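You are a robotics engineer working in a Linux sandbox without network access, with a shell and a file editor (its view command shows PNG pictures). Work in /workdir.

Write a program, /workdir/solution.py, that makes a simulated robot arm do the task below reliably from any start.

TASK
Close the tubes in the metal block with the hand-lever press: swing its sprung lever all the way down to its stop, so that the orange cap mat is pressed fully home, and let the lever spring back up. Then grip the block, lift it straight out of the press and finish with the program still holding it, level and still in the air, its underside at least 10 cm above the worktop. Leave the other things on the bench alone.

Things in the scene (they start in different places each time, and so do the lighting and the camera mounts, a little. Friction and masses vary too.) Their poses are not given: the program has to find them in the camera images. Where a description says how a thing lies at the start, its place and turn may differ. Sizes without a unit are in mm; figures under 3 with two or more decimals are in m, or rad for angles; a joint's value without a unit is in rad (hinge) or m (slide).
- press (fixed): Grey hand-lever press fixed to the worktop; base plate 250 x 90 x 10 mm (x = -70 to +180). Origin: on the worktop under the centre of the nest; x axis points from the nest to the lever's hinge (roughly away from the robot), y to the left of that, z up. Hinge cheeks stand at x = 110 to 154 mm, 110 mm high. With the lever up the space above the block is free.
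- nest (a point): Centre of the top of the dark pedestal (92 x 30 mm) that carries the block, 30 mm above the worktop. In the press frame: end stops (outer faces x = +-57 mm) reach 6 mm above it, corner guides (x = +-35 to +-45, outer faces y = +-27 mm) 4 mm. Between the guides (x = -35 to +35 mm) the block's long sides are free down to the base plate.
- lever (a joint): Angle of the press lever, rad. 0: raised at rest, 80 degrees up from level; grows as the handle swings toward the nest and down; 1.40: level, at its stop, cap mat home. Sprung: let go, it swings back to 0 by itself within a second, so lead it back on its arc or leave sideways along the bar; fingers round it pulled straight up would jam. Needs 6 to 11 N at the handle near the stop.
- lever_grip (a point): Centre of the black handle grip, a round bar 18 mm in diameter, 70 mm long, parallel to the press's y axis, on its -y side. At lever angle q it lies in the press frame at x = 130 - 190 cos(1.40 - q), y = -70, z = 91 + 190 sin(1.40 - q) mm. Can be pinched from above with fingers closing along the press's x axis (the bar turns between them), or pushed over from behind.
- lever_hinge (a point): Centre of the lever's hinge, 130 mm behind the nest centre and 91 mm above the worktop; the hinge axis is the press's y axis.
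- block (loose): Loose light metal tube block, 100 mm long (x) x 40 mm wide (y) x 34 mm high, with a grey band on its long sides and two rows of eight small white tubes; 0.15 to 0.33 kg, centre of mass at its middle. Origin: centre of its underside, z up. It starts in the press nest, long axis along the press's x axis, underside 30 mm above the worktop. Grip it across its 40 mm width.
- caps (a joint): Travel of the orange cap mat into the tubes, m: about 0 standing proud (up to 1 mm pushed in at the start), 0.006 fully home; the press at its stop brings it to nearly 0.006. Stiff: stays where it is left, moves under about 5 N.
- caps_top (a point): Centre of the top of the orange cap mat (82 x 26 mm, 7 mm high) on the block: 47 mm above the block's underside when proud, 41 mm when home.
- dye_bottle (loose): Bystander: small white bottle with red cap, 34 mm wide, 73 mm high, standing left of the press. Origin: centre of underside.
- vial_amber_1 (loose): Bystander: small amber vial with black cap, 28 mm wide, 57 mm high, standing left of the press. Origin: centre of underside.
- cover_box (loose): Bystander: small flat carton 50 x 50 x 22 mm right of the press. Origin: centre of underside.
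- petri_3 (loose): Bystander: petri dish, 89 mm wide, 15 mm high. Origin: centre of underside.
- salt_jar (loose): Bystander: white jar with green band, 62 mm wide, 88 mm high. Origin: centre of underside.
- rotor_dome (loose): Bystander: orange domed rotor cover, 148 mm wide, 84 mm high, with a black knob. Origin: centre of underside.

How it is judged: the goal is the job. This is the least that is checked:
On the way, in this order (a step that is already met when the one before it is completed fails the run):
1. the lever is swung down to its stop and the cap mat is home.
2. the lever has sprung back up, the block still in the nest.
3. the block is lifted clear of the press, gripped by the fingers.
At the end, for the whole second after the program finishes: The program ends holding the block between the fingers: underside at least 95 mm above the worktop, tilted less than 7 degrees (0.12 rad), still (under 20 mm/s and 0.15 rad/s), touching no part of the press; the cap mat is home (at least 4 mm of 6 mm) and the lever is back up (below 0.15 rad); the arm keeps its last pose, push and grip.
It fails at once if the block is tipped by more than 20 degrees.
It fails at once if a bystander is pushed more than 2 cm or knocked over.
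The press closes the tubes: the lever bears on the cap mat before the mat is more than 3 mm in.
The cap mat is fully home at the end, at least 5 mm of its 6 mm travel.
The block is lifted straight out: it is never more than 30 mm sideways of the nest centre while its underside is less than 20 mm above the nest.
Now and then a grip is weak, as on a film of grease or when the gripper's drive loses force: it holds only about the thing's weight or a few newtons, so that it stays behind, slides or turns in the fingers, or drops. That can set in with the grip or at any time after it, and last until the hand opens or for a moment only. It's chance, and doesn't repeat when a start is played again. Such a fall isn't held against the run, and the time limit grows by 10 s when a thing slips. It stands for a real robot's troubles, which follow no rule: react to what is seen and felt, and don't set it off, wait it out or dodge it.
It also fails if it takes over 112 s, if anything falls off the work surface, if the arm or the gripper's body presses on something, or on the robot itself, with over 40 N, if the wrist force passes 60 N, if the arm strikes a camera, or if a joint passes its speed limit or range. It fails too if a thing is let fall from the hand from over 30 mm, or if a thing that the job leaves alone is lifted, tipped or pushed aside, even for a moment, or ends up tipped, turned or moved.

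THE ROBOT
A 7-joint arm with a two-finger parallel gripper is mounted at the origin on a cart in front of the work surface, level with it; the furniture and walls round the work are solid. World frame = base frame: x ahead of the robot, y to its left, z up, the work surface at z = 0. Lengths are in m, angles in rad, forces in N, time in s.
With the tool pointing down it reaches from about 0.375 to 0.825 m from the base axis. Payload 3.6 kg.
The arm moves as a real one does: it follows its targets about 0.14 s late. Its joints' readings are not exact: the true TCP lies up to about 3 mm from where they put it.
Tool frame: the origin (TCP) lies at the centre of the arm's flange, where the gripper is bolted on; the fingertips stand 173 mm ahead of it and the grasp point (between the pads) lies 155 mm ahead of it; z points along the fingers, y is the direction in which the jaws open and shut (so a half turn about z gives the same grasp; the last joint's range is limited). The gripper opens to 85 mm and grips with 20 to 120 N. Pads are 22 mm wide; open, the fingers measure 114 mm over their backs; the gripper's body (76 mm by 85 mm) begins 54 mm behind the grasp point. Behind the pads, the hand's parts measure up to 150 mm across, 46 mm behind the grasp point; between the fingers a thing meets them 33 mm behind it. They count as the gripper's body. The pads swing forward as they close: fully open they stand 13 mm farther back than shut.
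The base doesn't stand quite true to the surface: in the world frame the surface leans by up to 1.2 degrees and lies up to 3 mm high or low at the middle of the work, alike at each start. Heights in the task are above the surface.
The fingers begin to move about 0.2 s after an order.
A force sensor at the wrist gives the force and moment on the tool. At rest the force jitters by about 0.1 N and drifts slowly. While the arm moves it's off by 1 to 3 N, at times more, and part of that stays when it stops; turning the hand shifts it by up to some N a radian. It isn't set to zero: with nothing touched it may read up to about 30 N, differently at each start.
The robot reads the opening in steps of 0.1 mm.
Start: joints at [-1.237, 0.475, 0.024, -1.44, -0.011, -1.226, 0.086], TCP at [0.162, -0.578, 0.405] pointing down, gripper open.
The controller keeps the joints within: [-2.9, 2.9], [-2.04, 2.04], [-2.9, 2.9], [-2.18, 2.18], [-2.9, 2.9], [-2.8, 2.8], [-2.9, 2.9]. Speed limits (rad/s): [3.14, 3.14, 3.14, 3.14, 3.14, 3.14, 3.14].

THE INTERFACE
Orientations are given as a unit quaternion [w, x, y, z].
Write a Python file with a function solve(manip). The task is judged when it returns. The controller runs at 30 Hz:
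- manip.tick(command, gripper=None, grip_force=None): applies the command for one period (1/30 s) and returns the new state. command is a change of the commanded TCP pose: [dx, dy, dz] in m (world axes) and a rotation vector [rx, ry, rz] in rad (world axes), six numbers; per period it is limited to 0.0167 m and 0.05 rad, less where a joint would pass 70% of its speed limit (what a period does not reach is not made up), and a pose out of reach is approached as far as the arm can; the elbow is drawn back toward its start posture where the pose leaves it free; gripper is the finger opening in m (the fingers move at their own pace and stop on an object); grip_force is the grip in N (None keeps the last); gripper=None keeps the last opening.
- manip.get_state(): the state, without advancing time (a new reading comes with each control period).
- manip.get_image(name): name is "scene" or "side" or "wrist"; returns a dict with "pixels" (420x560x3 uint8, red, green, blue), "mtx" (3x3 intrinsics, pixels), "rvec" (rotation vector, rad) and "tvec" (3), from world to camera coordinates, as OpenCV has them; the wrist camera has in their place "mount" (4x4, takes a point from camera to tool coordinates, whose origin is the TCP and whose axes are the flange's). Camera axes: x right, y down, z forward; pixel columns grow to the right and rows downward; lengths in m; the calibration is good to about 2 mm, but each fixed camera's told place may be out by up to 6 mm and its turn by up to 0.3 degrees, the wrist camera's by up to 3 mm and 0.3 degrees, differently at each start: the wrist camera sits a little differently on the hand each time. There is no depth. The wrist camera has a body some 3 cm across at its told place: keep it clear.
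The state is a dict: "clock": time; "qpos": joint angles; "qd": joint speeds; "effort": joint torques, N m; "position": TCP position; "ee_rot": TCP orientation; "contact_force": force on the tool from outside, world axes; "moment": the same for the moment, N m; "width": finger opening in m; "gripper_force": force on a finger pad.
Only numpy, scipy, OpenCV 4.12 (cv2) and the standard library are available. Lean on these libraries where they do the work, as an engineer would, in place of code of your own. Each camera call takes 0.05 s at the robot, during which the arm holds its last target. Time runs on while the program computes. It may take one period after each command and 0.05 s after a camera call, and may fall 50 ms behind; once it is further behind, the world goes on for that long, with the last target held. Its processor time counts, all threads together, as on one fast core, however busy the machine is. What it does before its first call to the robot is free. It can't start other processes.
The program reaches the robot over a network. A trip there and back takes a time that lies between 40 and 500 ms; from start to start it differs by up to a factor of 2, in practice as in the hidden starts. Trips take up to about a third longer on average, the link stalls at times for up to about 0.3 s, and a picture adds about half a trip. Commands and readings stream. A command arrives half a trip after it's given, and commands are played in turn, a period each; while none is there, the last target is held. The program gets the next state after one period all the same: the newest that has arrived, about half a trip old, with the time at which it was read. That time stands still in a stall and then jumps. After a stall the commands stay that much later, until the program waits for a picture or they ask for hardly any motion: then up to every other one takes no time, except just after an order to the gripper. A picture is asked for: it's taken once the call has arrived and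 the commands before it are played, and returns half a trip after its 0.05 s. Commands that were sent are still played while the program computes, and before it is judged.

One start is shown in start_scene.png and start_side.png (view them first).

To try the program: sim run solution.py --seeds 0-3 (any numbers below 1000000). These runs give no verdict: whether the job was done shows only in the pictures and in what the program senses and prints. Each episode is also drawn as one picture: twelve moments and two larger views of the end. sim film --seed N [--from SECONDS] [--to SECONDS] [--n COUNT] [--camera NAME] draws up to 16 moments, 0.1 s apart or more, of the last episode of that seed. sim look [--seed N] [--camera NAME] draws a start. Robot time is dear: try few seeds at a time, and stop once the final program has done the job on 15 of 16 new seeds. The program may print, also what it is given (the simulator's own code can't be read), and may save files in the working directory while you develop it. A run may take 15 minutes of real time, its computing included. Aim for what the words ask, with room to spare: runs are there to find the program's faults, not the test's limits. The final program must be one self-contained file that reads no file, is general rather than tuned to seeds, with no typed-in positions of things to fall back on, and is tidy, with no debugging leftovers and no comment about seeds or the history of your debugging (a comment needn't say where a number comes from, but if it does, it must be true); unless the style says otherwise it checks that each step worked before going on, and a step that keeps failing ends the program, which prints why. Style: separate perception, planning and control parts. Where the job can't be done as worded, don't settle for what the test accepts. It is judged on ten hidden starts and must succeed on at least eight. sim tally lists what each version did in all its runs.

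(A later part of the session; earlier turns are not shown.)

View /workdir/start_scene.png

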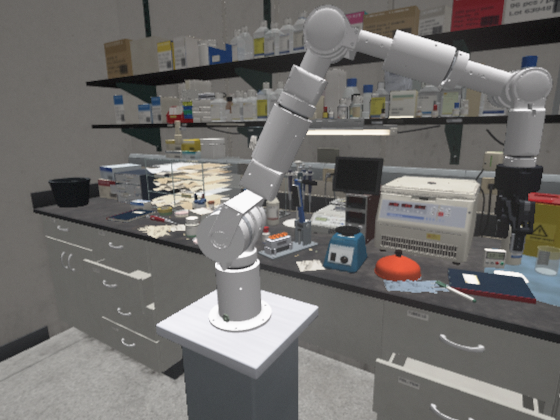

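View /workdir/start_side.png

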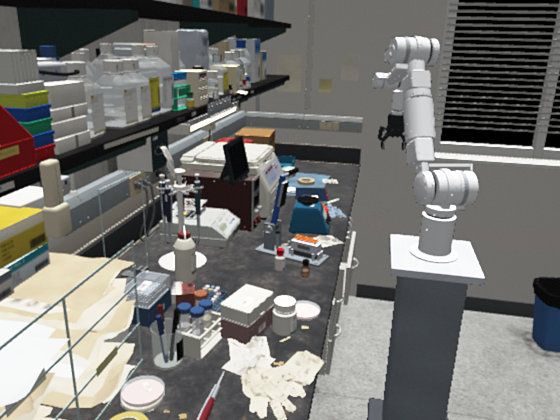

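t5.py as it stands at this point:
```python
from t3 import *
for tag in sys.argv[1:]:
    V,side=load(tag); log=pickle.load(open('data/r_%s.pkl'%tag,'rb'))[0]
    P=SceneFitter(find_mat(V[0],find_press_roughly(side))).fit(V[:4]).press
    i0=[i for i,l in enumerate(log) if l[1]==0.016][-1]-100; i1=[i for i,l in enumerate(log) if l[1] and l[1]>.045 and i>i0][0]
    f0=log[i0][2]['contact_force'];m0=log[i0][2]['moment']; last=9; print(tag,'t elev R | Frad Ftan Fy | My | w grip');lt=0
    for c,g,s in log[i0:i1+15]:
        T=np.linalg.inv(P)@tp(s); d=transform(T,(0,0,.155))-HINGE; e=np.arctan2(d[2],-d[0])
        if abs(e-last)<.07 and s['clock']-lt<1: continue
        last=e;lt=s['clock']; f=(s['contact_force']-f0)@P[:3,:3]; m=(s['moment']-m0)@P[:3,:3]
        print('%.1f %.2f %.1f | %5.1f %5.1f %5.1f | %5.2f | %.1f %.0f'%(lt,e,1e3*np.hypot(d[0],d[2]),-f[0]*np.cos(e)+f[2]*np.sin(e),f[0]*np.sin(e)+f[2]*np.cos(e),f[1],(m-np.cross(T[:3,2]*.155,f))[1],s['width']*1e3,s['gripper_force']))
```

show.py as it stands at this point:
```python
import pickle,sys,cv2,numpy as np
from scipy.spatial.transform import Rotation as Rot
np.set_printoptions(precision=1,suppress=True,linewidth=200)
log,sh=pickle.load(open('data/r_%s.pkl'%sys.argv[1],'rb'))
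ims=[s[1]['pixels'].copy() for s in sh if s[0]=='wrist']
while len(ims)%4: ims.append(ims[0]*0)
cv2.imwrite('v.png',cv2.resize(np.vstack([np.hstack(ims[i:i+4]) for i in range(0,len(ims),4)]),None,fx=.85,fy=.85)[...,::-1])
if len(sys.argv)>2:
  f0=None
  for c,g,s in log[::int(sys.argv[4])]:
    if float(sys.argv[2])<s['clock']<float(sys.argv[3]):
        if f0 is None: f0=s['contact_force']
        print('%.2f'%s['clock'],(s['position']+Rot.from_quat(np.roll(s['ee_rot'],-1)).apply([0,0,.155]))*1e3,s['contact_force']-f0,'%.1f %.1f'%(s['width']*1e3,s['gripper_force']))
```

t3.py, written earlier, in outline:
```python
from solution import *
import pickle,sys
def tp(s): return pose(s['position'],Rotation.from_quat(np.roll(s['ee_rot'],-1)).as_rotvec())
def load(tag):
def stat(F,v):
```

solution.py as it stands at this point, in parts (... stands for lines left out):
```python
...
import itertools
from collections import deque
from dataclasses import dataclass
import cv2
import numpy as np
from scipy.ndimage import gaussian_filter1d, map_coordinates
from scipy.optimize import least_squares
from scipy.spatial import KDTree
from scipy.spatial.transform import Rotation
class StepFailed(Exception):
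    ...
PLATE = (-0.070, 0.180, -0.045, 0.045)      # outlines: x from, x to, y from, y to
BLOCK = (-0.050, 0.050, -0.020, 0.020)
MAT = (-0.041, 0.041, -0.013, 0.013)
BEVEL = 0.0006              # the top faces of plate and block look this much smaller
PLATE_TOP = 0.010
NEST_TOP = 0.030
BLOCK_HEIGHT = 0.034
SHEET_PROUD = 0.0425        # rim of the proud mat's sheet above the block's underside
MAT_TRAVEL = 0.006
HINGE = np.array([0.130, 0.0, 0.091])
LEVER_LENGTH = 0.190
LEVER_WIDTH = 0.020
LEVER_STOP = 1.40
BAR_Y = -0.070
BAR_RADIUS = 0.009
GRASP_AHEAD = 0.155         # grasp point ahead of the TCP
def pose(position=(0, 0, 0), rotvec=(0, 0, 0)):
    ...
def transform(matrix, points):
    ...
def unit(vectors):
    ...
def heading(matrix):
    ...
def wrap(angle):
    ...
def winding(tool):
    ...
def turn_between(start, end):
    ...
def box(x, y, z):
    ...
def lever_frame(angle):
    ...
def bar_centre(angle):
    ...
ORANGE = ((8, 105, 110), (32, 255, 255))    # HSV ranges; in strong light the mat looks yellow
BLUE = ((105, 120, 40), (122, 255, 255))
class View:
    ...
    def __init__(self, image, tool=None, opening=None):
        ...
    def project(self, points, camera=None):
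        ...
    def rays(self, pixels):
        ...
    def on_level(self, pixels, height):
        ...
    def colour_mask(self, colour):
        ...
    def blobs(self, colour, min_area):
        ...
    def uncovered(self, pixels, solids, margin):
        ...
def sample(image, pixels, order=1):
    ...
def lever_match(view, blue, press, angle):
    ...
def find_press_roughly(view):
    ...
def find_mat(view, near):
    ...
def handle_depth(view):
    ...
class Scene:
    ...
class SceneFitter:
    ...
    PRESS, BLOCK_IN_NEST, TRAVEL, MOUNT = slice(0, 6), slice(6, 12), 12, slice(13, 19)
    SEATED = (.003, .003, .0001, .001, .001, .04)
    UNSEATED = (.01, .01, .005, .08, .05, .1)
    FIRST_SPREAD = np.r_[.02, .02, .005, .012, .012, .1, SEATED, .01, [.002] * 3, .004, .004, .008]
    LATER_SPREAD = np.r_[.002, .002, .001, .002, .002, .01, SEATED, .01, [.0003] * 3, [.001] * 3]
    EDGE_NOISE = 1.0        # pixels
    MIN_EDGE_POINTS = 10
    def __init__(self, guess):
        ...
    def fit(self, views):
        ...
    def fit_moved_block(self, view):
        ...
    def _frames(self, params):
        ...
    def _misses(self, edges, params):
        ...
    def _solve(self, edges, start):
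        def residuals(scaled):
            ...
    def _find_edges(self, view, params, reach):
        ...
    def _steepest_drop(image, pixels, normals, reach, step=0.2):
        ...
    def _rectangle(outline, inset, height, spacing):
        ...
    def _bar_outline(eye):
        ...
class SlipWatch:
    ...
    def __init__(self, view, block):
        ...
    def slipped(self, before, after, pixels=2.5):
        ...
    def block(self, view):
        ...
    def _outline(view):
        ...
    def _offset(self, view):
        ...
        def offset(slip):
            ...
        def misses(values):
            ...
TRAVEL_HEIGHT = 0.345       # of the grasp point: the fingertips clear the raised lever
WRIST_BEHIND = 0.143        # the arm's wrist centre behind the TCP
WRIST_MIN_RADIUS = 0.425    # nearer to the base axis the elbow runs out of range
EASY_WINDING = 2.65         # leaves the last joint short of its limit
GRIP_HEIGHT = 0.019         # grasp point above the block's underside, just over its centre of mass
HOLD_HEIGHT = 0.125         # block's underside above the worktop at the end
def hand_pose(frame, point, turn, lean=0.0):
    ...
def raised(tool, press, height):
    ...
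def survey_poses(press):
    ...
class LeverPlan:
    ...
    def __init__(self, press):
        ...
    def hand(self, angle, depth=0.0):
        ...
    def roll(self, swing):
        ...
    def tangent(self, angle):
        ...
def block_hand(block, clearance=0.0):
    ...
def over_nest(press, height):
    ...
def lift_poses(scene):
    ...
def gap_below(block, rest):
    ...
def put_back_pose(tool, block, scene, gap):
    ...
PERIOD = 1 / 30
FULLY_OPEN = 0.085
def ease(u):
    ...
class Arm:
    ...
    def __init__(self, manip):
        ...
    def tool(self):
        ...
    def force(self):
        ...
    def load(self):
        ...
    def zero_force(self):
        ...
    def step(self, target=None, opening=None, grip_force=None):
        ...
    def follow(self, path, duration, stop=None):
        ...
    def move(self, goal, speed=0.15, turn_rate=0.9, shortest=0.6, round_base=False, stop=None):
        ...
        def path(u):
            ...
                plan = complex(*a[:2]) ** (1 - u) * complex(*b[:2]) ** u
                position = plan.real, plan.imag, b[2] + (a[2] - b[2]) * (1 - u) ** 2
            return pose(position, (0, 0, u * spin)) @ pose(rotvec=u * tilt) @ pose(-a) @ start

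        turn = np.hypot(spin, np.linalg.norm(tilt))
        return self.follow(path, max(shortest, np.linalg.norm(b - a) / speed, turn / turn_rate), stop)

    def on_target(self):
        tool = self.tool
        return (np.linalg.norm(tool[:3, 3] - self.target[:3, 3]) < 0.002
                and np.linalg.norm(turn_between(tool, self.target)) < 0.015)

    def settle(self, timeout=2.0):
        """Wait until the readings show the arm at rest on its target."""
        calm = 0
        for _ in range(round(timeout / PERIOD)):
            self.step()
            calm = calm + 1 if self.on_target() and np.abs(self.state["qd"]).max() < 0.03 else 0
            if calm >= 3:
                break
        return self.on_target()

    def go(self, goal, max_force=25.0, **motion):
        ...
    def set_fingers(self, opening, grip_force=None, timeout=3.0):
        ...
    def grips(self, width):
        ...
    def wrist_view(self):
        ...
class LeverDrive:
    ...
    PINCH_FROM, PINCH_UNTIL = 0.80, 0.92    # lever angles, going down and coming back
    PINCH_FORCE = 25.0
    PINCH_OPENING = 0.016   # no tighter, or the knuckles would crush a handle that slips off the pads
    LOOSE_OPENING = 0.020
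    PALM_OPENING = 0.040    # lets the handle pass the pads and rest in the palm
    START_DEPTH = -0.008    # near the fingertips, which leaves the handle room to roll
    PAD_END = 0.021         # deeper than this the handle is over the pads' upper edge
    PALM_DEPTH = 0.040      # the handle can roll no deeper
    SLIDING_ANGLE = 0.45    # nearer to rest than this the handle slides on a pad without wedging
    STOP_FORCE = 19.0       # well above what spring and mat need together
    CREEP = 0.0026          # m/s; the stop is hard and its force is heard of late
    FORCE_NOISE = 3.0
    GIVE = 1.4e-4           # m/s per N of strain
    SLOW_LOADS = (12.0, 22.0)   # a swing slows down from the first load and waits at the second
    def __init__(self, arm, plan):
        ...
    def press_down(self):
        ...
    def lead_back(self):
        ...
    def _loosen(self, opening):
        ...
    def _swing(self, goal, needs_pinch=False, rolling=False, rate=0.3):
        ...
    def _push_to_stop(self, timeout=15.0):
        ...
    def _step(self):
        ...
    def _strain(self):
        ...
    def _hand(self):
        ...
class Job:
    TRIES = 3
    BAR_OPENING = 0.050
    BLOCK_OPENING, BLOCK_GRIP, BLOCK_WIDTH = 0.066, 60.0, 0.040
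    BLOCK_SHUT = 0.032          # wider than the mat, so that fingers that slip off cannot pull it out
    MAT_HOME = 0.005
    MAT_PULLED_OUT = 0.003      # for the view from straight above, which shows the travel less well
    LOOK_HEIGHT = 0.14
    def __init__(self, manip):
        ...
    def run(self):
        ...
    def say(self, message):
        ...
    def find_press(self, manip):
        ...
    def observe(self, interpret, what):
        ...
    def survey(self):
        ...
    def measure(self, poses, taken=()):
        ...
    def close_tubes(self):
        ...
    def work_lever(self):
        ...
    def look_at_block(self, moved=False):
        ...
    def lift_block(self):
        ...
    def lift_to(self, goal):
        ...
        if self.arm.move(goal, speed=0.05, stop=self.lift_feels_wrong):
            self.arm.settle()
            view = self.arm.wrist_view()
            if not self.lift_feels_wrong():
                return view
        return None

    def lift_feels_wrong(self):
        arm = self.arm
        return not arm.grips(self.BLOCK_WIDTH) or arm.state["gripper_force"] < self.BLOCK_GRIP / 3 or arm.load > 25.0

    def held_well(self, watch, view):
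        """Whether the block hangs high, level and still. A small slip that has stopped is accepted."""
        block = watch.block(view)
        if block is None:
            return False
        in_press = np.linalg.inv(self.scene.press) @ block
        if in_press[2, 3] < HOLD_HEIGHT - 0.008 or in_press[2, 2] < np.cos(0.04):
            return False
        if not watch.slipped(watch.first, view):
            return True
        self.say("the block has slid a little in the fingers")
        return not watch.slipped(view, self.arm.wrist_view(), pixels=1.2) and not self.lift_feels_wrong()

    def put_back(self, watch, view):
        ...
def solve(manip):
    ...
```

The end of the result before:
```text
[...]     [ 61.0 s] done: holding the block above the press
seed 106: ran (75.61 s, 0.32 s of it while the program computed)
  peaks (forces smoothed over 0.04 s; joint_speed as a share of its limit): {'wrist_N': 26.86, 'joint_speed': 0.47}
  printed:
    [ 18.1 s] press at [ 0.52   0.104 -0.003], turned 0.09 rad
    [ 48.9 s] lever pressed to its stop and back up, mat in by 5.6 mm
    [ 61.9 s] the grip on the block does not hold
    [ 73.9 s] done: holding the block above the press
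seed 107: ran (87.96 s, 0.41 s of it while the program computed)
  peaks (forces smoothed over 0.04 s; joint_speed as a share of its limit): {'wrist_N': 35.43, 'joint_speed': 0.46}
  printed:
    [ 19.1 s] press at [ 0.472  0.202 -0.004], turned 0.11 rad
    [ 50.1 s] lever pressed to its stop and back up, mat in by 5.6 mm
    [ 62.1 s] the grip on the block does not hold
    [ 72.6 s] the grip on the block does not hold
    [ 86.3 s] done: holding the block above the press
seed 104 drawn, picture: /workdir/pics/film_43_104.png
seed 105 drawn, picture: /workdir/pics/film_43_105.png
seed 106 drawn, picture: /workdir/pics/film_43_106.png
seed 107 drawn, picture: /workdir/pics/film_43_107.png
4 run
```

```bash
cd /workdir; sim film --seed 107 --from 60 --to 75 --n 16 --camera wrist; sim film --seed 104 --from 34 --to 67 --n 16 --camera wrist; mkdir -p keep; cp pics/film_39_* pics/film_43_* keep/; python3 - <<'E'
import cv2,glob,numpy as np
cv2.imwrite('v2.png',cv2.resize(np.vstack([cv2.imread(glob.glob('pics/part_*_%d.png'%s)[0]) for s in (107,104)]),None,fx=.75,fy=.75))
E
cat solution.py rec_tail.py > dev.py; sim run dev.py --seeds 104,107
```

View /workdir/v2.png

```text
picture: /workdir/pics/part_2_107.png
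picture: /workdir/pics/part_3_104.png
seed 104: ran (72.33 s, 0.33 s of it while the program computed)
  peaks (forces smoothed over 0.04 s; joint_speed as a share of its limit): {'wrist_N': 28.48, 'joint_speed': 0.43}
  printed:
    [ 18.7 s] press at [ 0.492  0.342 -0.002], turned -0.11 rad
      swing True 2.7s peak 4 depth -8.0->-8.0 lean 0.00 w 20.0
      swing True 1.9s peak 13 depth -8.0->-8.0 lean 0.00 w 17.1
      swing True 1.6s peak 26 depth 1.2->1.2 lean 0.00 w 17.1
      swing True 3.9s peak 14 depth 4.5->10.5 lean 0.00 w 20.0
    [ 53.7 s] lever pressed to its stop and back up, mat in by 6.3 mm
    [ 70.5 s] done: holding the block above the press
    rec 30310 qmax [1.241 0.707 0.468 1.86  0.259 1.604 2.361]
seed 107: ran (68.33 s, 0.23 s of it while the program computed)
  peaks (forces smoothed over 0.04 s; joint_speed as a share of its limit): {'wrist_N': 35.86, 'joint_speed': 0.44}
  printed:
    [ 19.1 s] press at [ 0.472  0.202 -0.004], turned 0.11 rad
      swing True 2.7s peak 4 depth -8.0->-8.0 lean 0.00 w 20.0
      swing True 1.9s peak 11 depth -8.0->-8.0 lean 0.00 w 17.1
      swing True 1.6s peak 33 depth 2.4->2.4 lean 0.00 w 17.1
      swing True 3.8s peak 7 depth 11.2->17.0 lean 0.00 w 20.0
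    [ 50.2 s] lever pressed to its stop and back up, mat in by 5.7 mm
    [ 66.5 s] done: holding the block above the press
    rec 63867 qmax [1.241 0.583 0.336 2.027 0.115 1.456 2.765]
seed 104 drawn, picture: /workdir/pics/film_45_104.png
seed 107 drawn, picture: /workdir/pics/film_45_107.png
2 run
```

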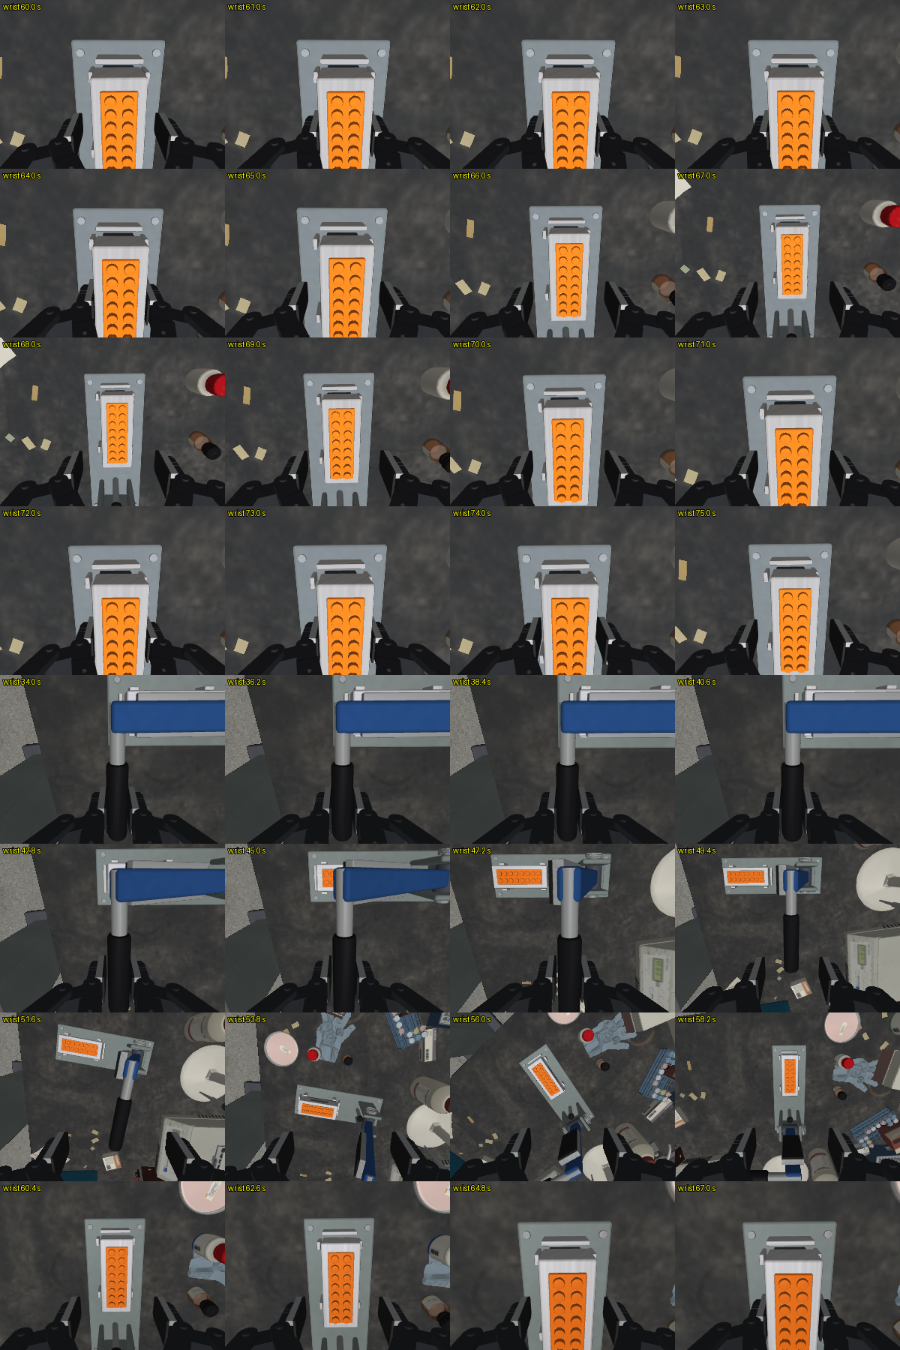

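```bash
cd /workdir; python3 t5.py 30310 | awk '$1>26 && $1<43'; python3 show.py 63867 59.8 63 3;  python3 show.py 30310 64 67.5 4; python3 show.py 63867 34 38 4
```

```text
26.7 1.41 197.5 |   0.0   0.0   0.0 |  0.00 | 50.0 0
27.7 1.41 197.5 |  -0.1   0.2  -0.1 |  0.02 | 20.0 0
28.4 1.33 198.0 |   0.8   2.0   1.1 | -0.08 | 20.0 1
28.7 1.25 197.8 |   1.1   2.0  -0.2 | -0.13 | 20.0 1
28.9 1.17 197.5 |   0.6   2.3   0.7 | -0.09 | 20.0 1
29.1 1.10 197.1 |   1.4   2.6   0.3 | -0.14 | 20.0 1
29.2 1.02 196.6 |   0.3   2.5   0.9 | -0.12 | 20.0 1
29.4 0.94 196.1 |  -0.3   2.6   0.3 | -0.09 | 20.0 1
29.7 0.87 195.3 |  -1.4   3.5   0.5 |  0.02 | 20.0 1
29.9 0.79 195.1 |  -0.6   3.0  -1.4 | -0.11 | 20.0 1
30.1 0.71 194.8 |  -1.3   3.0  -1.4 | -0.11 | 20.0 1
30.5 0.64 194.7 |  -1.7   3.4  -1.4 | -0.04 | 20.0 2
31.5 0.64 194.1 | -11.9   2.7   2.5 | -0.14 | 17.1 26
32.2 0.57 193.7 |  -1.0   6.7  -1.9 | -0.57 | 17.1 27
32.4 0.49 193.1 |  -0.1   5.6  -3.0 | -0.51 | 17.1 27
32.6 0.41 192.4 |   0.5   5.9  -3.8 | -0.48 | 17.1 28
32.8 0.34 191.8 |  -0.2   6.5  -3.6 | -0.41 | 17.1 28
33.0 0.25 191.3 |  -0.8   6.7  -3.9 | -0.38 | 17.1 29
33.2 0.18 190.9 |  -0.7   6.8  -4.1 | -0.40 | 17.1 29
33.4 0.11 190.5 |  -0.2   6.7  -4.4 | -0.38 | 17.1 30
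34.4 0.07 190.4 |   1.4   9.5  -4.4 | -0.41 | 17.1 30
35.5 0.05 190.3 |   1.3   9.5  -3.8 | -0.40 | 17.1 30
36.5 0.04 190.3 |   1.5   9.8  -3.8 | -0.44 | 17.1 30
37.5 0.02 190.2 |   1.2   9.5  -3.7 | -0.42 | 17.1 30
38.5 0.01 190.2 |   2.1  14.0  -4.3 | -0.34 | 17.1 31
39.5 0.01 190.2 |   5.9  27.4  -5.2 | -0.16 | 17.1 32
40.4 0.08 190.6 |  -8.7   3.4   0.2 |  0.26 | 17.1 30
40.7 0.19 190.6 |  -8.3   1.7   0.7 |  0.37 | 17.1 31
40.9 0.27 190.4 |  -8.1   2.7   0.3 |  0.26 | 17.1 31
41.1 0.35 190.2 |  -9.6   0.6  -0.1 |  0.57 | 17.1 32
41.4 0.42 189.9 |  -7.4   1.0  -0.6 |  0.37 | 17.1 32
42.4 0.47 189.4 |  -1.7   3.5   0.9 | -0.05 | 20.0 1
59.87 [473.9 201.8  46.6] [0. 0. 0.] 66.0 0.0
59.97 [474.  201.9  46.1] [-0.2  0.1  0.1] 66.0 0.0
60.07 [474.  201.9  46. ] [-0.   0.   0.3] 66.0 0.0
60.18 [474.  201.9  46. ] [-0.2 -0.1  0.2] 66.0 0.0
60.25 [474.  201.9  46. ] [-0.1 -0.   0.3] 66.0 0.0
60.25 [474.  201.9  46. ] [-0.1 -0.   0.3] 66.0 0.0
60.35 [473.9 201.9  46. ] [ 0.  -0.   0.5] 66.0 0.0
60.53 [473.9 201.8  45.9] [-0.3 -0.1  0.2] 66.0 0.0
60.67 [473.9 201.8  45.9] [-0.3  0.   0.1] 47.9 0.0
60.77 [474.  201.8  46.1] [-0.2  2.  19.8] 39.3 64.8
60.84 [474.1 201.8  46.1] [-0.   1.1  8.6] 39.3 63.0
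60.98 [474.1 201.8  46.1] [ 0.   1.1 10.3] 39.3 63.0
61.81 [474.1 201.8  46.1] [-0.   1.1  9.9] 39.3 63.0
61.91 [474.1 201.8  46.1] [-0.1  1.1  9.6] 39.3 63.0
62.01 [474.1 201.8  46.1] [0.1 1.1 9.6] 39.3 63.0
62.11 [474.1 201.8  46.1] [-0.1  1.1 10. ] 39.3 63.0
62.20 [474.1 201.8  46.1] [-0.1  0.7  9.8] 39.3 63.0
62.29 [474.1 201.8  46.1] [-0.   1.2  9.7] 39.3 63.0
62.37 [474.1 201.8  46.1] [0.1 1.2 9.5] 39.3 63.0
62.51 [472.7 201.   46.3] [ 0.6 -0.1 -0.8] 39.3 61.8
62.61 [471.4 200.3  48.4] [ 0.2  0.2 -1.6] 39.3 61.6
62.67 [471.4 200.2  50.8] [-0.1 -0.  -1.7] 39.3 61.6
62.77 [472.6 200.7  54.4] [-0.1 -0.5 -0.8] 39.3 61.6
62.88 [473.4 201.1  56.5] [ 0.3 -0.4 -1. ] 39.3 61.6
64.02 [494.9 342.6  45.6] [0. 0. 0.] 66.0 0.0
64.15 [494.8 342.5  45.5] [ 0.3  0.4 -0.2] 66.0 0.0
64.33 [494.7 342.4  45.4] [ 0.6  0.2 -0.4] 59.0 0.0
64.47 [494.9 342.6  45.8] [0.  1.2 2.9] 39.3 63.3
64.53 [495.6 343.1  45.7] [1.2 0.2 1.7] 39.3 63.7
64.63 [495.4 342.9  45.7] [0.4 0.4 3.1] 39.3 64.0
65.55 [494.8 342.6  45.6] [ 0.   0.1 -0.5] 39.3 60.8
65.69 [494.8 342.6  45.5] [ 0.3  0.3 -2. ] 39.3 60.9
65.80 [494.7 342.6  45.5] [ 0.3  0.2 -2. ] 39.3 60.9
65.93 [494.7 342.6  45.5] [ 0.2  0.3 -1.5] 39.3 60.9
66.08 [494.7 342.6  45.5] [ 0.2  0.1 -1.7] 39.3 60.9
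66.18 [494.8 342.5  45.5] [ 0.4  0.  -1.8] 39.3 60.9
66.35 [494.4 342.2  46.2] [-0.  -0.3 -2.6] 39.3 60.9
66.47 [494.7 342.3  50.4] [ 0.7  0.  -2.5] 39.3 60.9
66.58 [495.  342.5  54.1] [ 0.2  0.2 -2. ] 39.3 60.9
66.67 [495.2 342.6  56.3] [ 0.1  0.5 -1.8] 39.3 60.9
67.39 [495.3 342.7  57.7] [ 0.2  0.4 -1.8] 39.3 60.9
34.11 [421.8 126.2  90.6] [0. 0. 0.] 17.1 30.9
34.21 [421.8 126.2  90.3] [ 0.2 -0.   0.5] 17.1 30.9
34.31 [421.8 126.2  90.1] [-0.   0.   0.5] 17.1 31.0
34.50 [421.8 126.2  89.6] [0.2 0.2 0.1] 17.1 31.0
34.59 [421.8 126.2  89.4] [0.2 0.  0.3] 17.1 31.0
34.72 [421.8 126.2  89.1] [-0.   0.   0.9] 17.1 31.1
34.83 [421.8 126.2  88.8] [-0.1 -0.1  1.1] 17.1 31.1
35.02 [421.8 126.2  88.6] [-1.7 -0.4  6.4] 17.1 31.6
35.13 [421.8 126.2  88.6] [-2.2 -0.6  8.8] 17.1 31.8
35.30 [421.8 126.2  88.5] [-3.4 -0.3 13.8] 17.1 32.3
35.40 [421.8 126.2  88.4] [-3.5 -0.1 15.9] 17.1 32.6
35.52 [421.8 126.2  88.3] [-4.9  0.3 19.2] 17.1 32.9
35.69 [421.8 126.1  88.2] [-6.3 -0.  24.3] 17.1 33.5
35.82 [421.8 126.2  88.2] [-6.8 -0.  25.2] 17.1 33.6
35.96 [421.8 126.1  88.2] [-6.5  0.  24.1] 17.1 33.5
36.11 [421.8 126.1  88.2] [-5.6  0.  23.4] 17.1 33.4
36.24 [421.8 126.1  88.2] [-5.5  0.1 22.8] 17.1 33.3
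36.33 [421.8 126.1  88.2] [-5.3  0.4 22.2] 17.1 33.2
36.51 [421.8 126.2  88.6] [ 1.7 -0.1 -1.5] 17.1 30.8
36.58 [421.7 126.1  90.2] [ 6.4  1.7 -5. ] 17.1 30.6
36.58 [421.7 126.1  90.2] [ 6.4  1.7 -5. ] 17.1 30.6
36.91 [423.3 126.4 110. ] [ 7.1  2.2 -8.7] 17.1 30.8
36.93 [423.6 126.4 111.7] [ 6.8  1.8 -9.6] 17.1 30.8
37.04 [424.2 126.5 115.8] [ 7.1  1.5 -7.5] 17.1 31.1
37.31 [427.5 126.8 130.5] [ 7.5  1.3 -9.5] 17.1 31.4
37.44 [430.6 127.2 140.7] [  5.8   1.2 -10.6] 17.1 31.8
37.57 [433.8 127.5 149.6] [  6.3   2.4 -11.4] 17.1 32.0
37.66 [436.3 127.8 155.4] [  7.8   1.6 -11.7] 17.1 32.3
37.82 [440.  128.2 163.4] [  6.9   2.  -11.7] 17.1 32.6
37.95 [442.1 128.4 167.6] [  7.3   1.4 -11.6] 17.1 32.7
```

```bash
cd /workdir; cat > t7.py <<'E'
from t3 import *
np.set_printoptions(precision=3)
log=pickle.load(open('data/r_%s.pkl'%sys.argv[1],'rb'))[0]
T=tp(log[0][2])
for i,(c,g,s) in enumerate(log):
    T[:3,3]+=c[:3]; T[:3,:3]=pose(rotvec=c[3:])[:3,:3]@T[:3,:3]
    if float(sys.argv[2])<s['clock']<float(sys.argv[3]) and i%4==0: print('%.2f'%s['clock'],(s['position']*1e3).round(1),((s['position']-T[:3,3])*1e3).round(1),s['qd'],s['contact_force'].round(1))
E
python3 t7.py 30310 18 27.2
```

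```text
18.99 [576.3 281.9 500.4] [-0.1  1.   0.8] [ 0.     0.001 -0.001 -0.    -0.    -0.    -0.   ] [ 0.4 -8.5  9.7]
19.12 [576.3 281.9 500.3] [-3.5  6.8  3.4] [ 0.001  0.001  0.001 -0.    -0.     0.    -0.   ] [ 0.7 -8.4  9.7]
19.26 [576.3 281.9 500.3] [-8.4 15.1  7.2] [ 0.002  0.001 -0.004  0.001  0.001  0.001 -0.001] [ 0.6 -8.3  9.7]
19.38 [576.3 281.9 500.3] [-12.8  22.6  10.5] [ 0.003  0.001 -0.005  0.001  0.003 -0.001 -0.002] [ 0.3 -8.6  9.7]
19.52 [576.4 281.7 500.2] [-14.6  25.6  11.9] [-0.     0.007 -0.024  0.003  0.022  0.002  0.047] [ 0.2 -8.4  9.9]
19.65 [577.8 279.6 498.7] [-13.2  23.4  10.4] [-0.023  0.031 -0.07   0.004  0.061  0.01   0.172] [ 0.4 -8.   9.8]
19.78 [581.9 272.6 495.5] [-9.  16.5  7.2] [-0.068  0.046 -0.096  0.007  0.081  0.013  0.25 ] [ 0.3 -8.9 10.3]
19.82 [583.5 269.9 494.3] [-7.4 13.8  6. ] [-0.072  0.046 -0.095  0.008  0.083  0.015  0.255] [ 0.8 -8.5 10.4]
19.96 [588.3 261.7 490.8] [-2.7  5.6  2.5] [-0.063  0.036 -0.067  0.006  0.064  0.012  0.2  ] [ 0.3 -9.   9.6]
20.15 [592.3 254.2 488.8] [ 1.3 -1.9  0.5] [-0.039  0.003 -0.01   0.003  0.01   0.002  0.029] [ 0.6 -8.6 10.2]
20.25 [593.  252.5 488.7] [ 2.1 -3.6  0.4] [-0.015 -0.001 -0.003  0.     0.003  0.     0.007] [ 1.  -8.2 10.1]
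20.42 [592.6 253.5 488.7] [ 1.6 -2.6  0.4] [ 0.028  0.001  0.001 -0.001 -0.    -0.     0.001] [ 0.7 -8.3  9.8]
20.58 [590.9 257.4 488.7] [-0.1  1.3  0.4] [ 0.051  0.    -0.    -0.    -0.    -0.    -0.001] [ 0.6 -8.6  9.9]
20.69 [589.8 259.9 488.7] [-1.2  3.8  0.4] [-0.012  0.002 -0.008  0.002 -0.006 -0.001 -0.   ] [ 0.3 -8.4  9.9]
20.82 [590.  259.5 488.7] [-1.   3.4  0.4] [ 0.009  0.     0.    -0.001  0.    -0.    -0.   ] [ 0.5 -8.2  9.5]
20.93 [589.8 259.9 488.7] [-1.2  3.8  0.4] [-0.006 -0.    -0.003  0.001 -0.002 -0.002 -0.001] [ 0.5 -8.2 10. ]
21.12 [589.8 259.9 488.7] [-1.2  3.8  0.4] [ 0.005 -0.     0.001 -0.     0.    -0.001 -0.   ] [ 0.6 -8.7 10.1]
21.24 [589.8 259.9 488.7] [-1.2  3.8  0.4] [ 0.002  0.001  0.    -0.    -0.     0.001  0.   ] [ 0.7 -8.4  9.8]
21.38 [589.8 259.9 488.7] [-1.2  3.8  0.4] [-0.003 -0.     0.     0.     0.     0.    -0.001] [ 0.7 -8.4  9.9]
21.48 [589.8 259.9 488.7] [-1.2  3.8  0.4] [-0.003 -0.    -0.001 -0.    -0.     0.001 -0.   ] [ 0.5 -8.4  9.7]
21.64 [589.8 259.9 488.7] [-1.3  4.3  0.4] [ 0.001  0.     0.001 -0.     0.001  0.001  0.   ] [ 0.4 -8.6  9.5]
21.74 [589.8 259.9 488.7] [-1.6  5.4  0.5] [ 0.001 -0.001  0.    -0.001 -0.001  0.001 -0.002] [ 0.8 -8.6 10. ]
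21.78 [589.8 259.9 488.7] [-2.   6.6  0.6] [-0.001 -0.001 -0.002 -0.001  0.     0.001 -0.   ] [ 0.7 -8.4  9.6]
21.92 [589.8 259.9 488.7] [-2.3  7.4  0.7] [ 0.  0. -0.  0.  0.  0.  0.] [ 0.6 -8.5  9.8]
22.18 [589.9 259.8 488.7] [-2.3  7.5  0.7] [-0.011 -0.001 -0.001 -0.     0.    -0.001 -0.001] [ 0.7 -8.2 10. ]
22.32 [590.8 257.9 488.4] [-1.3  5.6  0.5] [-0.03   0.003 -0.001 -0.    -0.001  0.001 -0.001] [ 0.5 -8.2  9.7]
22.45 [591.8 255.6 488.2] [-0.3  3.3  0.3] [-0.025  0.001 -0.005 -0.001  0.009 -0.017 -0.001] [ 0.4 -8.1  9.9]
22.57 [592.3 253.6 488.2] [0.3 1.3 3.6] [-0.019 -0.001 -0.003 -0.     0.004 -0.011 -0.   ] [ 0.5 -8.6  9.7]
22.62 [592.5 253.1 488.2] [ 0.6  0.7 12. ] [-0.013  0.    -0.002 -0.001  0.003 -0.008 -0.001] [ 0.5 -8.5 10. ]
22.73 [592.6 252.6 488.2] [ 0.9  0.  23.2] [-0.004  0.     0.001 -0.     0.001 -0.003 -0.   ] [ 0.5 -8.4  9.9]
22.97 [592.6 252.4 488.2] [ 1.2 -0.3 35.1] [ 0.    -0.     0.    -0.001  0.     0.001  0.   ] [ 0.3 -8.7 10.1]
23.12 [593.3 252.4 486.9] [ 2.  -0.4 43.9] [ 0.002  0.01  -0.014 -0.092  0.008  0.11  -0.003] [ 1.6 -8.2 10.5]
23.22 [593.2 252.  480.7] [ 2.1 -0.9 43.9] [ 0.001  0.022 -0.02  -0.154  0.008  0.156 -0.004] [ 0.4 -9.1 10.8]
23.36 [592.9 251.7 469. ] [ 1.8 -1.2 33.1] [ 0.017  0.028 -0.022 -0.182  0.01   0.197 -0.006] [ 0.5 -9.2  9.9]
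23.49 [592.4 252.2 457.1] [ 1.3 -0.7 21.2] [ 0.018  0.032 -0.023 -0.171  0.007  0.201 -0.005] [ 1.  -8.6  9.8]
23.62 [592.  252.7 446.4] [ 0.9 -0.2 10.5] [ 0.014  0.029 -0.018 -0.132  0.009  0.16  -0.004] [ 0.7 -8.   9.5]
23.77 [591.7 253.  438.9] [0.6 0.1 2.9] [ 0.006  0.015 -0.009 -0.062  0.004  0.078 -0.002] [ 1.  -8.7 10.1]
23.87 [591.6 253.1 436.9] [0.5 0.2 1. ] [ 0.002  0.003 -0.004 -0.018  0.     0.025 -0.001] [ 0.5 -8.5 10.2]
23.98 [591.6 253.1 436.5] [0.5 0.2 0.6] [ 0.001 -0.    -0.001 -0.004  0.001  0.006 -0.   ] [ 0.7 -8.6 10.1]
24.09 [591.5 253.1 436.4] [0.4 0.2 0.5] [ 0.001  0.001 -0.001 -0.001  0.    -0.001  0.   ] [ 0.5 -8.7 10.1]
24.26 [591.5 253.1 436.4] [0.4 0.2 0.5] [ 0.001 -0.001  0.    -0.001  0.     0.    -0.001] [ 0.4 -8.7 10.2]
24.39 [591.5 253.1 436.4] [0.4 0.2 0.5] [-0.    -0.     0.    -0.001  0.001 -0.     0.   ] [ 0.4 -8.5 10.3]
24.54 [591.5 253.1 436.4] [0.4 0.2 0.5] [-0.     0.001  0.    -0.001  0.    -0.    -0.   ] [ 0.7 -8.4 10.2]
24.67 [591.5 253.1 436.4] [0.4 0.2 0.4] [ 0.     0.    -0.001 -0.     0.    -0.     0.   ] [ 0.5 -8.7 10.2]
24.84 [591.6 253.1 436.1] [0.5 0.2 0.2] [ 0.002  0.001 -0.    -0.    -0.001  0.001 -0.   ] [ 0.4 -8.7 10.3]
24.98 [591.6 253.1 436.1] [0.5 0.2 0.1] [ 0.001 -0.001 -0.001  0.001 -0.001 -0.    -0.   ] [ 0.7 -8.6 10.1]
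25.12 [591.6 253.1 436.1] [0.5 0.2 0.1] [ 0.001  0.    -0.     0.001 -0.     0.001 -0.   ] [ 0.4 -8.8 10.2]
25.26 [591.6 253.1 436.1] [0.5 0.2 0.1] [ 0.001 -0.002  0.001 -0.     0.001  0.     0.   ] [ 0.4 -8.6 10.3]
25.38 [591.6 253.1 436.1] [0.5 0.1 0.1] [ 0.     0.    -0.     0.    -0.001  0.     0.001] [ 0.5 -8.6 10.3]
25.50 [591.6 253.1 436.1] [ 0.9 -0.7  0. ] [ 0.001 -0.001 -0.001  0.    -0.     0.    -0.   ] [ 0.6 -8.6 10. ]
25.65 [591.6 253.1 436.1] [ 1.4 -1.9 -0. ] [-0.001  0.     0.     0.     0.001 -0.001 -0.   ] [ 0.3 -8.5 10.3]
25.78 [591.6 253.1 436.1] [ 1.9 -2.9 -0.1] [ 0.    -0.    -0.    -0.    -0.    -0.001  0.   ] [ 0.3 -8.4 10.3]
25.90 [591.6 253.1 436.1] [ 2.1 -3.4 -0.1] [ 0.002  0.    -0.    -0.    -0.001  0.    -0.   ] [ 0.7 -8.6 10.1]
26.04 [591.4 253.5 436.1] [ 1.9 -3.  -0.1] [ 0.009 -0.    -0.001  0.001  0.     0.     0.001] [ 0.7 -8.9 10. ]
26.17 [591.1 254.3 436.1] [ 1.6 -2.2 -0.1] [ 0.012  0.     0.001 -0.001 -0.    -0.     0.   ] [ 0.7 -8.9  9.9]
26.24 [590.8 254.8 436.1] [ 1.4 -1.7 -0.1] [ 0.012 -0.001  0.    -0.001 -0.001  0.     0.   ] [ 0.5 -8.7  9.8]
26.35 [590.5 255.5 436.1] [ 1.1 -1.  -0.1] [ 0.009  0.001 -0.    -0.001 -0.001  0.     0.003] [ 0.8 -8.3  9.7]
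26.48 [590.2 256.3 436. ] [ 0.8 -0.2 -0.1] [ 0.002  0.001  0.005  0.    -0.     0.001  0.002] [ 0.3 -8.2  9.7]
26.69 [590.1 256.6 435.9] [ 0.6  0.1 -0.2] [ 0.001  0.001  0.002 -0.005  0.001  0.001 -0.   ] [ 0.5 -8.6  9.9]
26.82 [590.  256.7 435.8] [ 0.6  0.2 -0.3] [-0.001 -0.     0.    -0.    -0.    -0.     0.   ] [ 0.9 -8.5  9.8]
26.99 [590.  256.7 435.8] [ 0.6  0.2 -0.3] [ 0.001  0.001 -0.    -0.    -0.001 -0.001 -0.001] [ 0.6 -8.6  9.7]
27.05 [590.  256.7 435.8] [ 0.5  0.2 -0.3] [ 0.     0.     0.001 -0.     0.001 -0.001 -0.001] [ 0.3 -8.6  9.8]
27.18 [590.  256.7 435.8] [ 0.5  0.3 -0.3] [ 0.     0.    -0.001 -0.001  0.001  0.001 -0.002] [ 0.8 -8.5  9.8]
```

```bash
cd /workdir; python3 - <<'E'
s=open('solution.py').read()
def rep(a,b,n=1):
    global s
    assert s.count(a)==n,a
    s=s.replace(a,b)
rep("def on_target(self):","def on_target(self, distance, angle):")
rep("self.target[:3, 3]) < 0.002","self.target[:3, 3]) < distance"); rep("self.target)) < 0.015)","self.target)) < angle)")
rep("if self.on_target() and","if self.on_target(0.002, 0.015) and")
rep("        return self.on_target()\n","        return self.on_target(0.007, 0.03)      # friction in the joints can hold the arm a few mm off\n")
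rep('''at rest on its target."""''','''at rest on its target. False if it stays far off."""''')
a=s.index("    def lift_feels_wrong"); b=s.index("    def held_well")
s=s[:a]+'''    def lift_feels_wrong(self):
        arm = self.arm
        squeeze = arm.state["gripper_force"]
        if arm.grips(self.BLOCK_WIDTH) and squeeze > self.BLOCK_GRIP / 3 and arm.load < 25.0:
            return False
        self.say(f"lift halted: opening {1000 * arm.state['width']:.1f} mm, "
                 f"grip {squeeze:.0f} N, wrist load {arm.load:.0f} N")
        return True

'''+s[b:]
open('solution.py','w').write(s)
E
sim run solution.py --seeds 200-203; sim run solution.py --seeds 204-207
```

```text
seed 200: ran (69.88 s, 0.29 s of it while the program computed)
  peaks (forces smoothed over 0.04 s; joint_speed as a share of its limit): {'wrist_N': 28.97, 'joint_speed': 0.44}
  printed:
    [ 19.1 s] press at [ 0.54   0.238 -0.003], turned 0.01 rad
    [ 51.1 s] lever pressed to its stop and back up, mat in by 6.1 mm
    [ 68.0 s] done: holding the block above the press
seed 201: ran (66.78 s, 0.28 s of it while the program computed)
  peaks (forces smoothed over 0.04 s; joint_speed as a share of its limit): {'wrist_N': 25.37, 'joint_speed': 0.47}
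  printed:
    [ 18.6 s] press at [ 0.532  0.233 -0.005], turned 0.34 rad
    [ 49.2 s] lever pressed to its stop and back up, mat in by 6.0 mm
    [ 65.2 s] done: holding the block above the press
seed 202: ran (65.85 s, 0.18 s of it while the program computed)
  peaks (forces smoothed over 0.04 s; joint_speed as a share of its limit): {'wrist_N': 24.44, 'joint_speed': 0.44}
  printed:
    [ 17.4 s] press at [ 0.503  0.244 -0.004], turned -0.07 rad
    [ 49.0 s] lever pressed to its stop and back up, mat in by 6.5 mm
    [ 64.2 s] done: holding the block above the press
seed 203: ran (64.13 s, 0.29 s of it while the program computed)
  peaks (forces smoothed over 0.04 s; joint_speed as a share of its limit): {'wrist_N': 24.64, 'joint_speed': 0.41}
  printed:
    [ 17.7 s] press at [ 0.534  0.231 -0.005], turned -0.49 rad
    [ 47.4 s] lever pressed to its stop and back up, mat in by 6.3 mm
    [ 62.5 s] done: holding the block above the press
seed 200 drawn, picture: /workdir/pics/film_49_200.png
seed 201 drawn, picture: /workdir/pics/film_49_201.png
seed 202 drawn, picture: /workdir/pics/film_49_202.png
seed 203 drawn, picture: /workdir/pics/film_49_203.png
4 run
seed 204: ran (63.96 s, 0.24 s of it while the program computed)
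  peaks (forces smoothed over 0.04 s; joint_speed as a share of its limit): {'wrist_N': 28.03, 'joint_speed': 0.43}
  printed:
    [ 17.7 s] press at [ 0.45   0.215 -0.003], turned -0.36 rad
    [ 46.9 s] lever pressed to its stop and back up, mat in by 6.1 mm
    [ 62.3 s] done: holding the block above the press
seed 205: ran (66.91 s, 0.21 s of it while the program computed)
  peaks (forces smoothed over 0.04 s; joint_speed as a share of its limit): {'wrist_N': 30.78, 'joint_speed': 0.44}
  printed:
    [ 17.7 s] press at [ 0.456  0.13  -0.002], turned -0.34 rad
    [ 48.7 s] lever pressed to its stop and back up, mat in by 6.2 mm
    [ 65.2 s] done: holding the block above the press
seed 206: ran (68.91 s, 0.28 s of it while the program computed)
  peaks (forces smoothed over 0.04 s; joint_speed as a share of its limit): {'wrist_N': 28.7, 'joint_speed': 0.44}
  printed:
    [ 19.4 s] press at [ 0.493  0.279 -0.003], turned 0.07 rad
    [ 50.5 s] lever pressed to its stop and back up, mat in by 6.3 mm
    [ 67.0 s] done: holding the block above the press
seed 207: ran (64.04 s, 0.26 s of it while the program computed)
  peaks (forces smoothed over 0.04 s; joint_speed as a share of its limit): {'wrist_N': 29.65, 'joint_speed': 0.44}
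  printed:
    [ 18.6 s] press at [ 0.433  0.315 -0.002], turned 0.12 rad
    [ 47.8 s] lever pressed to its stop and back up, mat in by 6.7 mm
    [ 62.4 s] done: holding the block above the press
seed 204 drawn, picture: /workdir/pics/film_53_204.png
seed 205 drawn, picture: /workdir/pics/film_53_205.png
seed 206 drawn, picture: /workdir/pics/film_53_206.png
seed 207 drawn, picture: /workdir/pics/film_53_207.png
4 run
```

```bash
cd /workdir; sim run solution.py --seeds 208-211; sim run solution.py --seeds 212-215; python3 - <<'E'
import cv2,glob,numpy as np
o=[]
for s in range(200,216):
    a=cv2.imread(glob.glob('pics/film_*_%d.png'%s)[0])[675:]
    t=np.hstack([cv2.resize(a[:,120:500],(228,270)),cv2.resize(a[140:320,830:990],(240,270),interpolation=cv2.INTER_CUBIC)]); cv2.putText(t,str(s),(5,20),0,.7,(0,0,255),2); o.append(t)
cv2.imwrite('v.png',np.vstack([np.hstack(o[i:i+4]) for i in range(0,16,4)]))
E
sim tally
```

View /workdir/v.png

```text
seed 208: ran (66.86 s, 0.23 s of it while the program computed)
  peaks (forces smoothed over 0.04 s; joint_speed as a share of its limit): {'wrist_N': 25.06, 'joint_speed': 0.46}
  printed:
    [ 18.9 s] press at [ 0.497  0.29  -0.003], turned 0.34 rad
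    [ 49.8 s] lever pressed to its stop and back up, mat in by 5.5 mm
    [ 65.2 s] done: holding the block above the press
seed 209: ran (63.87 s, 0.31 s of it while the program computed)
  peaks (forces smoothed over 0.04 s; joint_speed as a share of its limit): {'wrist_N': 30.23, 'joint_speed': 0.43}
  printed:
    [ 18.2 s] press at [ 0.471  0.254 -0.002], turned 0.05 rad
    [ 47.5 s] lever pressed to its stop and back up, mat in by 5.8 mm
    [ 62.3 s] done: holding the block above the press
seed 210: ran (88.68 s, 0.42 s of it while the program computed)
  peaks (forces smoothed over 0.04 s; joint_speed as a share of its limit): {'wrist_N': 32.3, 'joint_speed': 0.47}
  printed:
    [ 18.2 s] press at [ 0.434  0.23  -0.003], turned 0.21 rad
    [ 48.4 s] lever pressed to its stop and back up, mat in by 6.6 mm
    [ 58.6 s] lift halted: opening 40.0 mm, grip 6 N, wrist load 0 N
    [ 58.6 s] the grip on the block does not hold
    [ 66.8 s] lift halted: opening 40.0 mm, grip 6 N, wrist load 0 N
    [ 66.8 s] the grip on the block does not hold
    [ 74.8 s] lift halted: opening 39.8 mm, grip 15 N, wrist load 2 N
    [ 74.8 s] the grip on the block does not hold
    [ 87.0 s] done: holding the block above the press
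seed 211: ran (65.43 s, 0.27 s of it while the program computed)
  peaks (forces smoothed over 0.04 s; joint_speed as a share of its limit): {'wrist_N': 28.47, 'joint_speed': 0.44}
  printed:
    [ 17.6 s] press at [ 0.487  0.173 -0.003], turned -0.36 rad
    [ 47.9 s] lever pressed to its stop and back up, mat in by 6.7 mm
    [ 63.8 s] done: holding the block above the press
seed 208 drawn, picture: /workdir/pics/film_57_208.png
seed 209 drawn, picture: /workdir/pics/film_57_209.png
seed 210 drawn, picture: /workdir/pics/film_57_210.png
seed 211 drawn, picture: /workdir/pics/film_57_211.png
4 run
seed 212: ran (63.78 s, 0.26 s of it while the program computed)
  peaks (forces smoothed over 0.04 s; joint_speed as a share of its limit): {'wrist_N': 30.52, 'joint_speed': 0.44}
  printed:
    [ 17.6 s] press at [ 0.465  0.209 -0.003], turned -0.15 rad
    [ 47.3 s] lever pressed to its stop and back up, mat in by 6.4 mm
    [ 62.2 s] done: holding the block above the press
seed 213: ran (67.31 s, 0.26 s of it while the program computed)
  peaks (forces smoothed over 0.04 s; joint_speed as a share of its limit): {'wrist_N': 32.87, 'joint_speed': 0.44}
  printed:
    [ 19.2 s] press at [ 0.461  0.301 -0.003], turned 0.20 rad
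    [ 49.9 s] lever pressed to its stop and back up, mat in by 5.9 mm
    [ 65.6 s] done: holding the block above the press
seed 214: ran (68.45 s, 0.3 s of it while the program computed)
  peaks (forces smoothed over 0.04 s; joint_speed as a share of its limit): {'wrist_N': 27.23, 'joint_speed': 0.4}
  printed:
    [ 18.3 s] press at [ 0.471  0.191 -0.004], turned 0.52 rad
    [ 46.8 s] lever pressed to its stop and back up, mat in by 5.9 mm
    [ 66.9 s] done: holding the block above the press
seed 215: ran (65.99 s, 0.27 s of it while the program computed)
  peaks (forces smoothed over 0.04 s; joint_speed as a share of its limit): {'wrist_N': 33.53, 'joint_speed': 0.51}
  printed:
    [ 17.4 s] press at [ 0.497  0.065 -0.005], turned 0.23 rad
    [ 48.0 s] lever pressed to its stop and back up, mat in by 5.8 mm
    [ 64.3 s] done: holding the block above the press
seed 212 drawn, picture: /workdir/pics/film_61_212.png
seed 213 drawn, picture: /workdir/pics/film_61_213.png
seed 214 drawn, picture: /workdir/pics/film_61_214.png
seed 215 drawn, picture: /workdir/pics/film_61_215.png
4 run
versions 1-4: 8 runs
version 5, dev.py: 5 runs, on seeds 0-2,4-5; peak wrist force 32 N, highest fall 0 mm, largest shift of a thing to be left alone 0 mm
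version 6, dev.py: 4 runs, on seeds 4,7,22,33; peak wrist force 60 N, highest fall 0 mm, largest shift of a thing to be left alone 0 mm
version 7, dev.py: 4 runs, on seeds 4,7,17,25; peak wrist force 60 N, highest fall 0 mm, largest shift of a thing to be left alone 0 mm
version 8, dev.py: 3 runs, on seeds 7,17,25; peak wrist force 56 N, highest fall 1 mm, largest shift of a thing to be left alone 0 mm
version 9, dev.py: 3 runs, on seeds 7,17,25; peak wrist force 30 N, highest fall 0 mm, largest shift of a thing to be left alone 0 mm
version 10, fault.py: 2 runs, on seeds 9,14; peak wrist force 18 N, highest fall 0 mm, largest shift of a thing to be left alone 0 mm
version 11, fault.py: 2 runs, on seeds 9,14; peak wrist force 38 N, highest fall 15 mm, largest shift of a thing to be left alone 0 mm
version 12, fault.py: 2 runs, on seeds 9,14; peak wrist force 31 N, highest fall 0 mm, largest shift of a thing to be left alone 0 mm
version 13, dev.py: 2 runs, on seeds 9,29; peak wrist force 26 N, highest fall 0 mm, largest shift of a thing to be left alone 0 mm
version 14, solution.py: 8 runs, on seeds 100-107; peak wrist force 35 N, highest fall 0 mm, largest shift of a thing to be left alone 0 mm
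version 15, dev.py: 2 runs, on seeds 104,107; peak wrist force 36 N, highest fall 0 mm, largest shift of a thing to be left alone 0 mm
version 16, solution.py as it stands: 16 runs, on seeds 200-215; peak wrist force 34 N, highest fall 0 mm, largest shift of a thing to be left alone 0 mm
```

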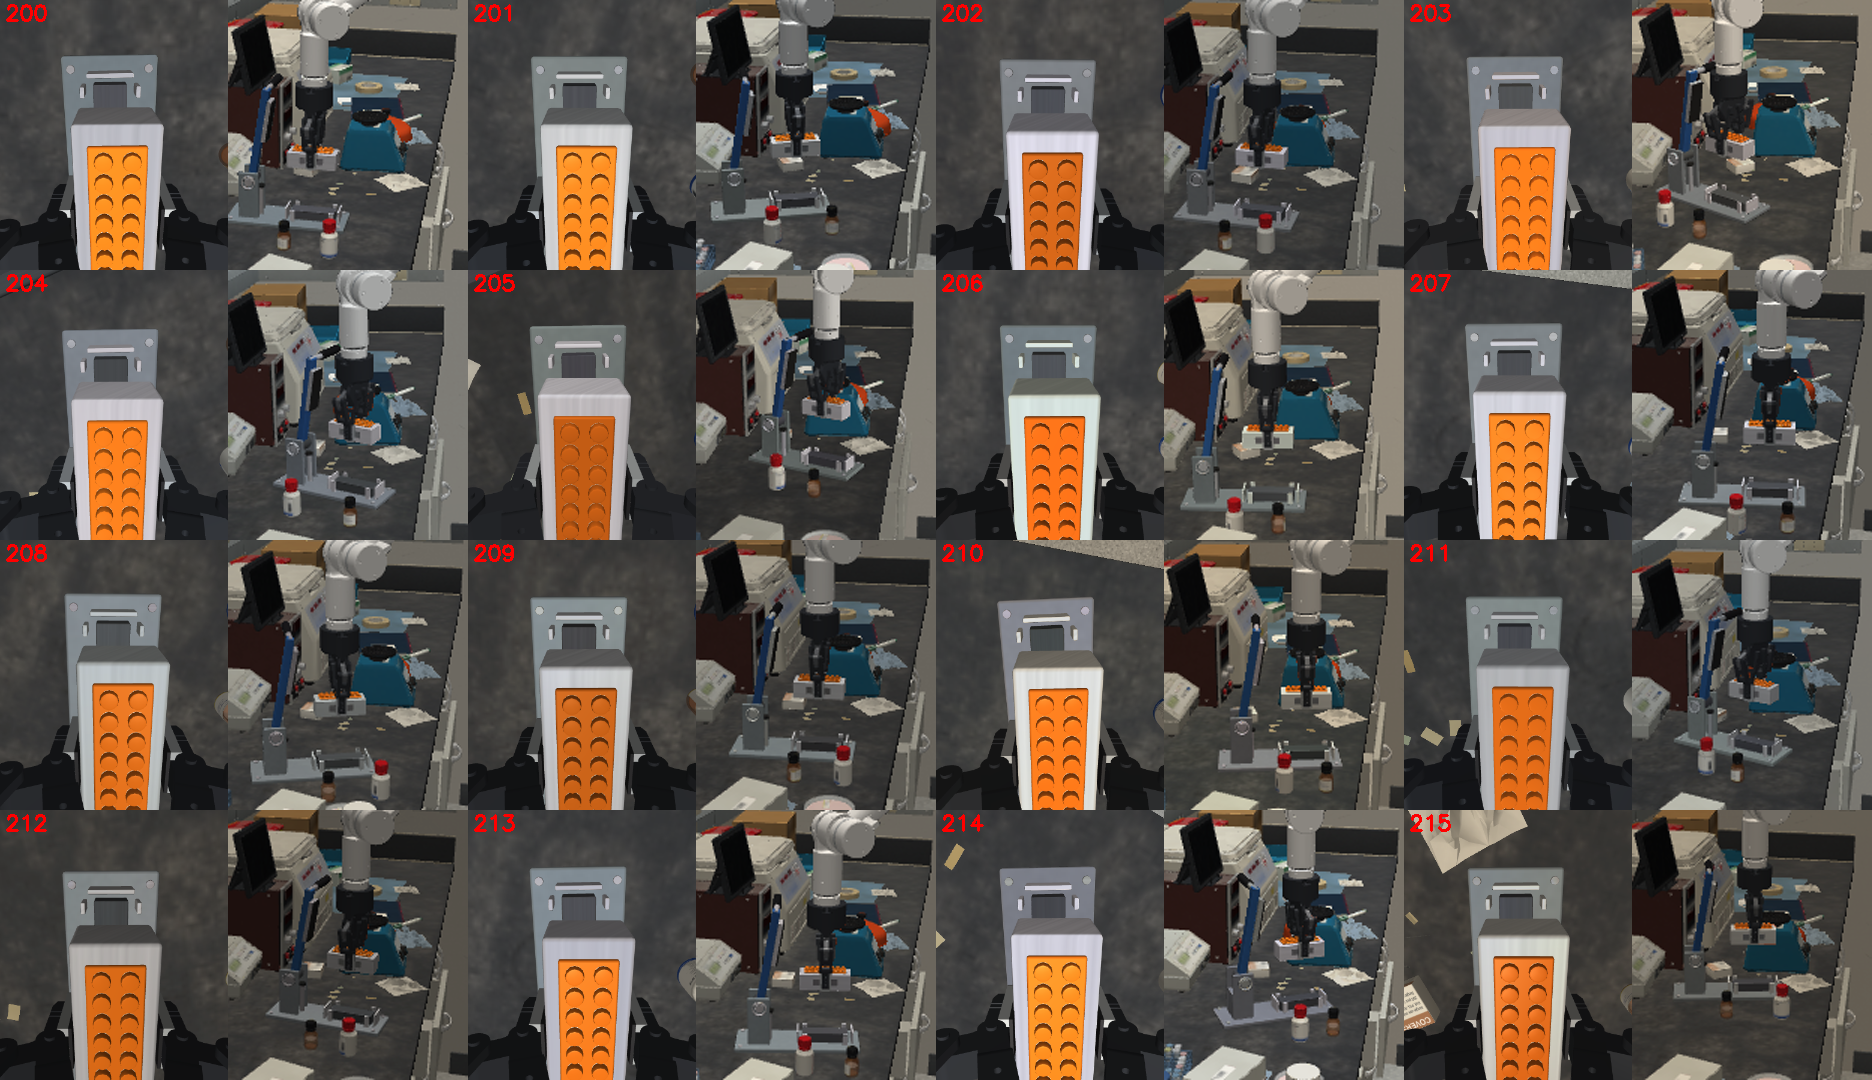

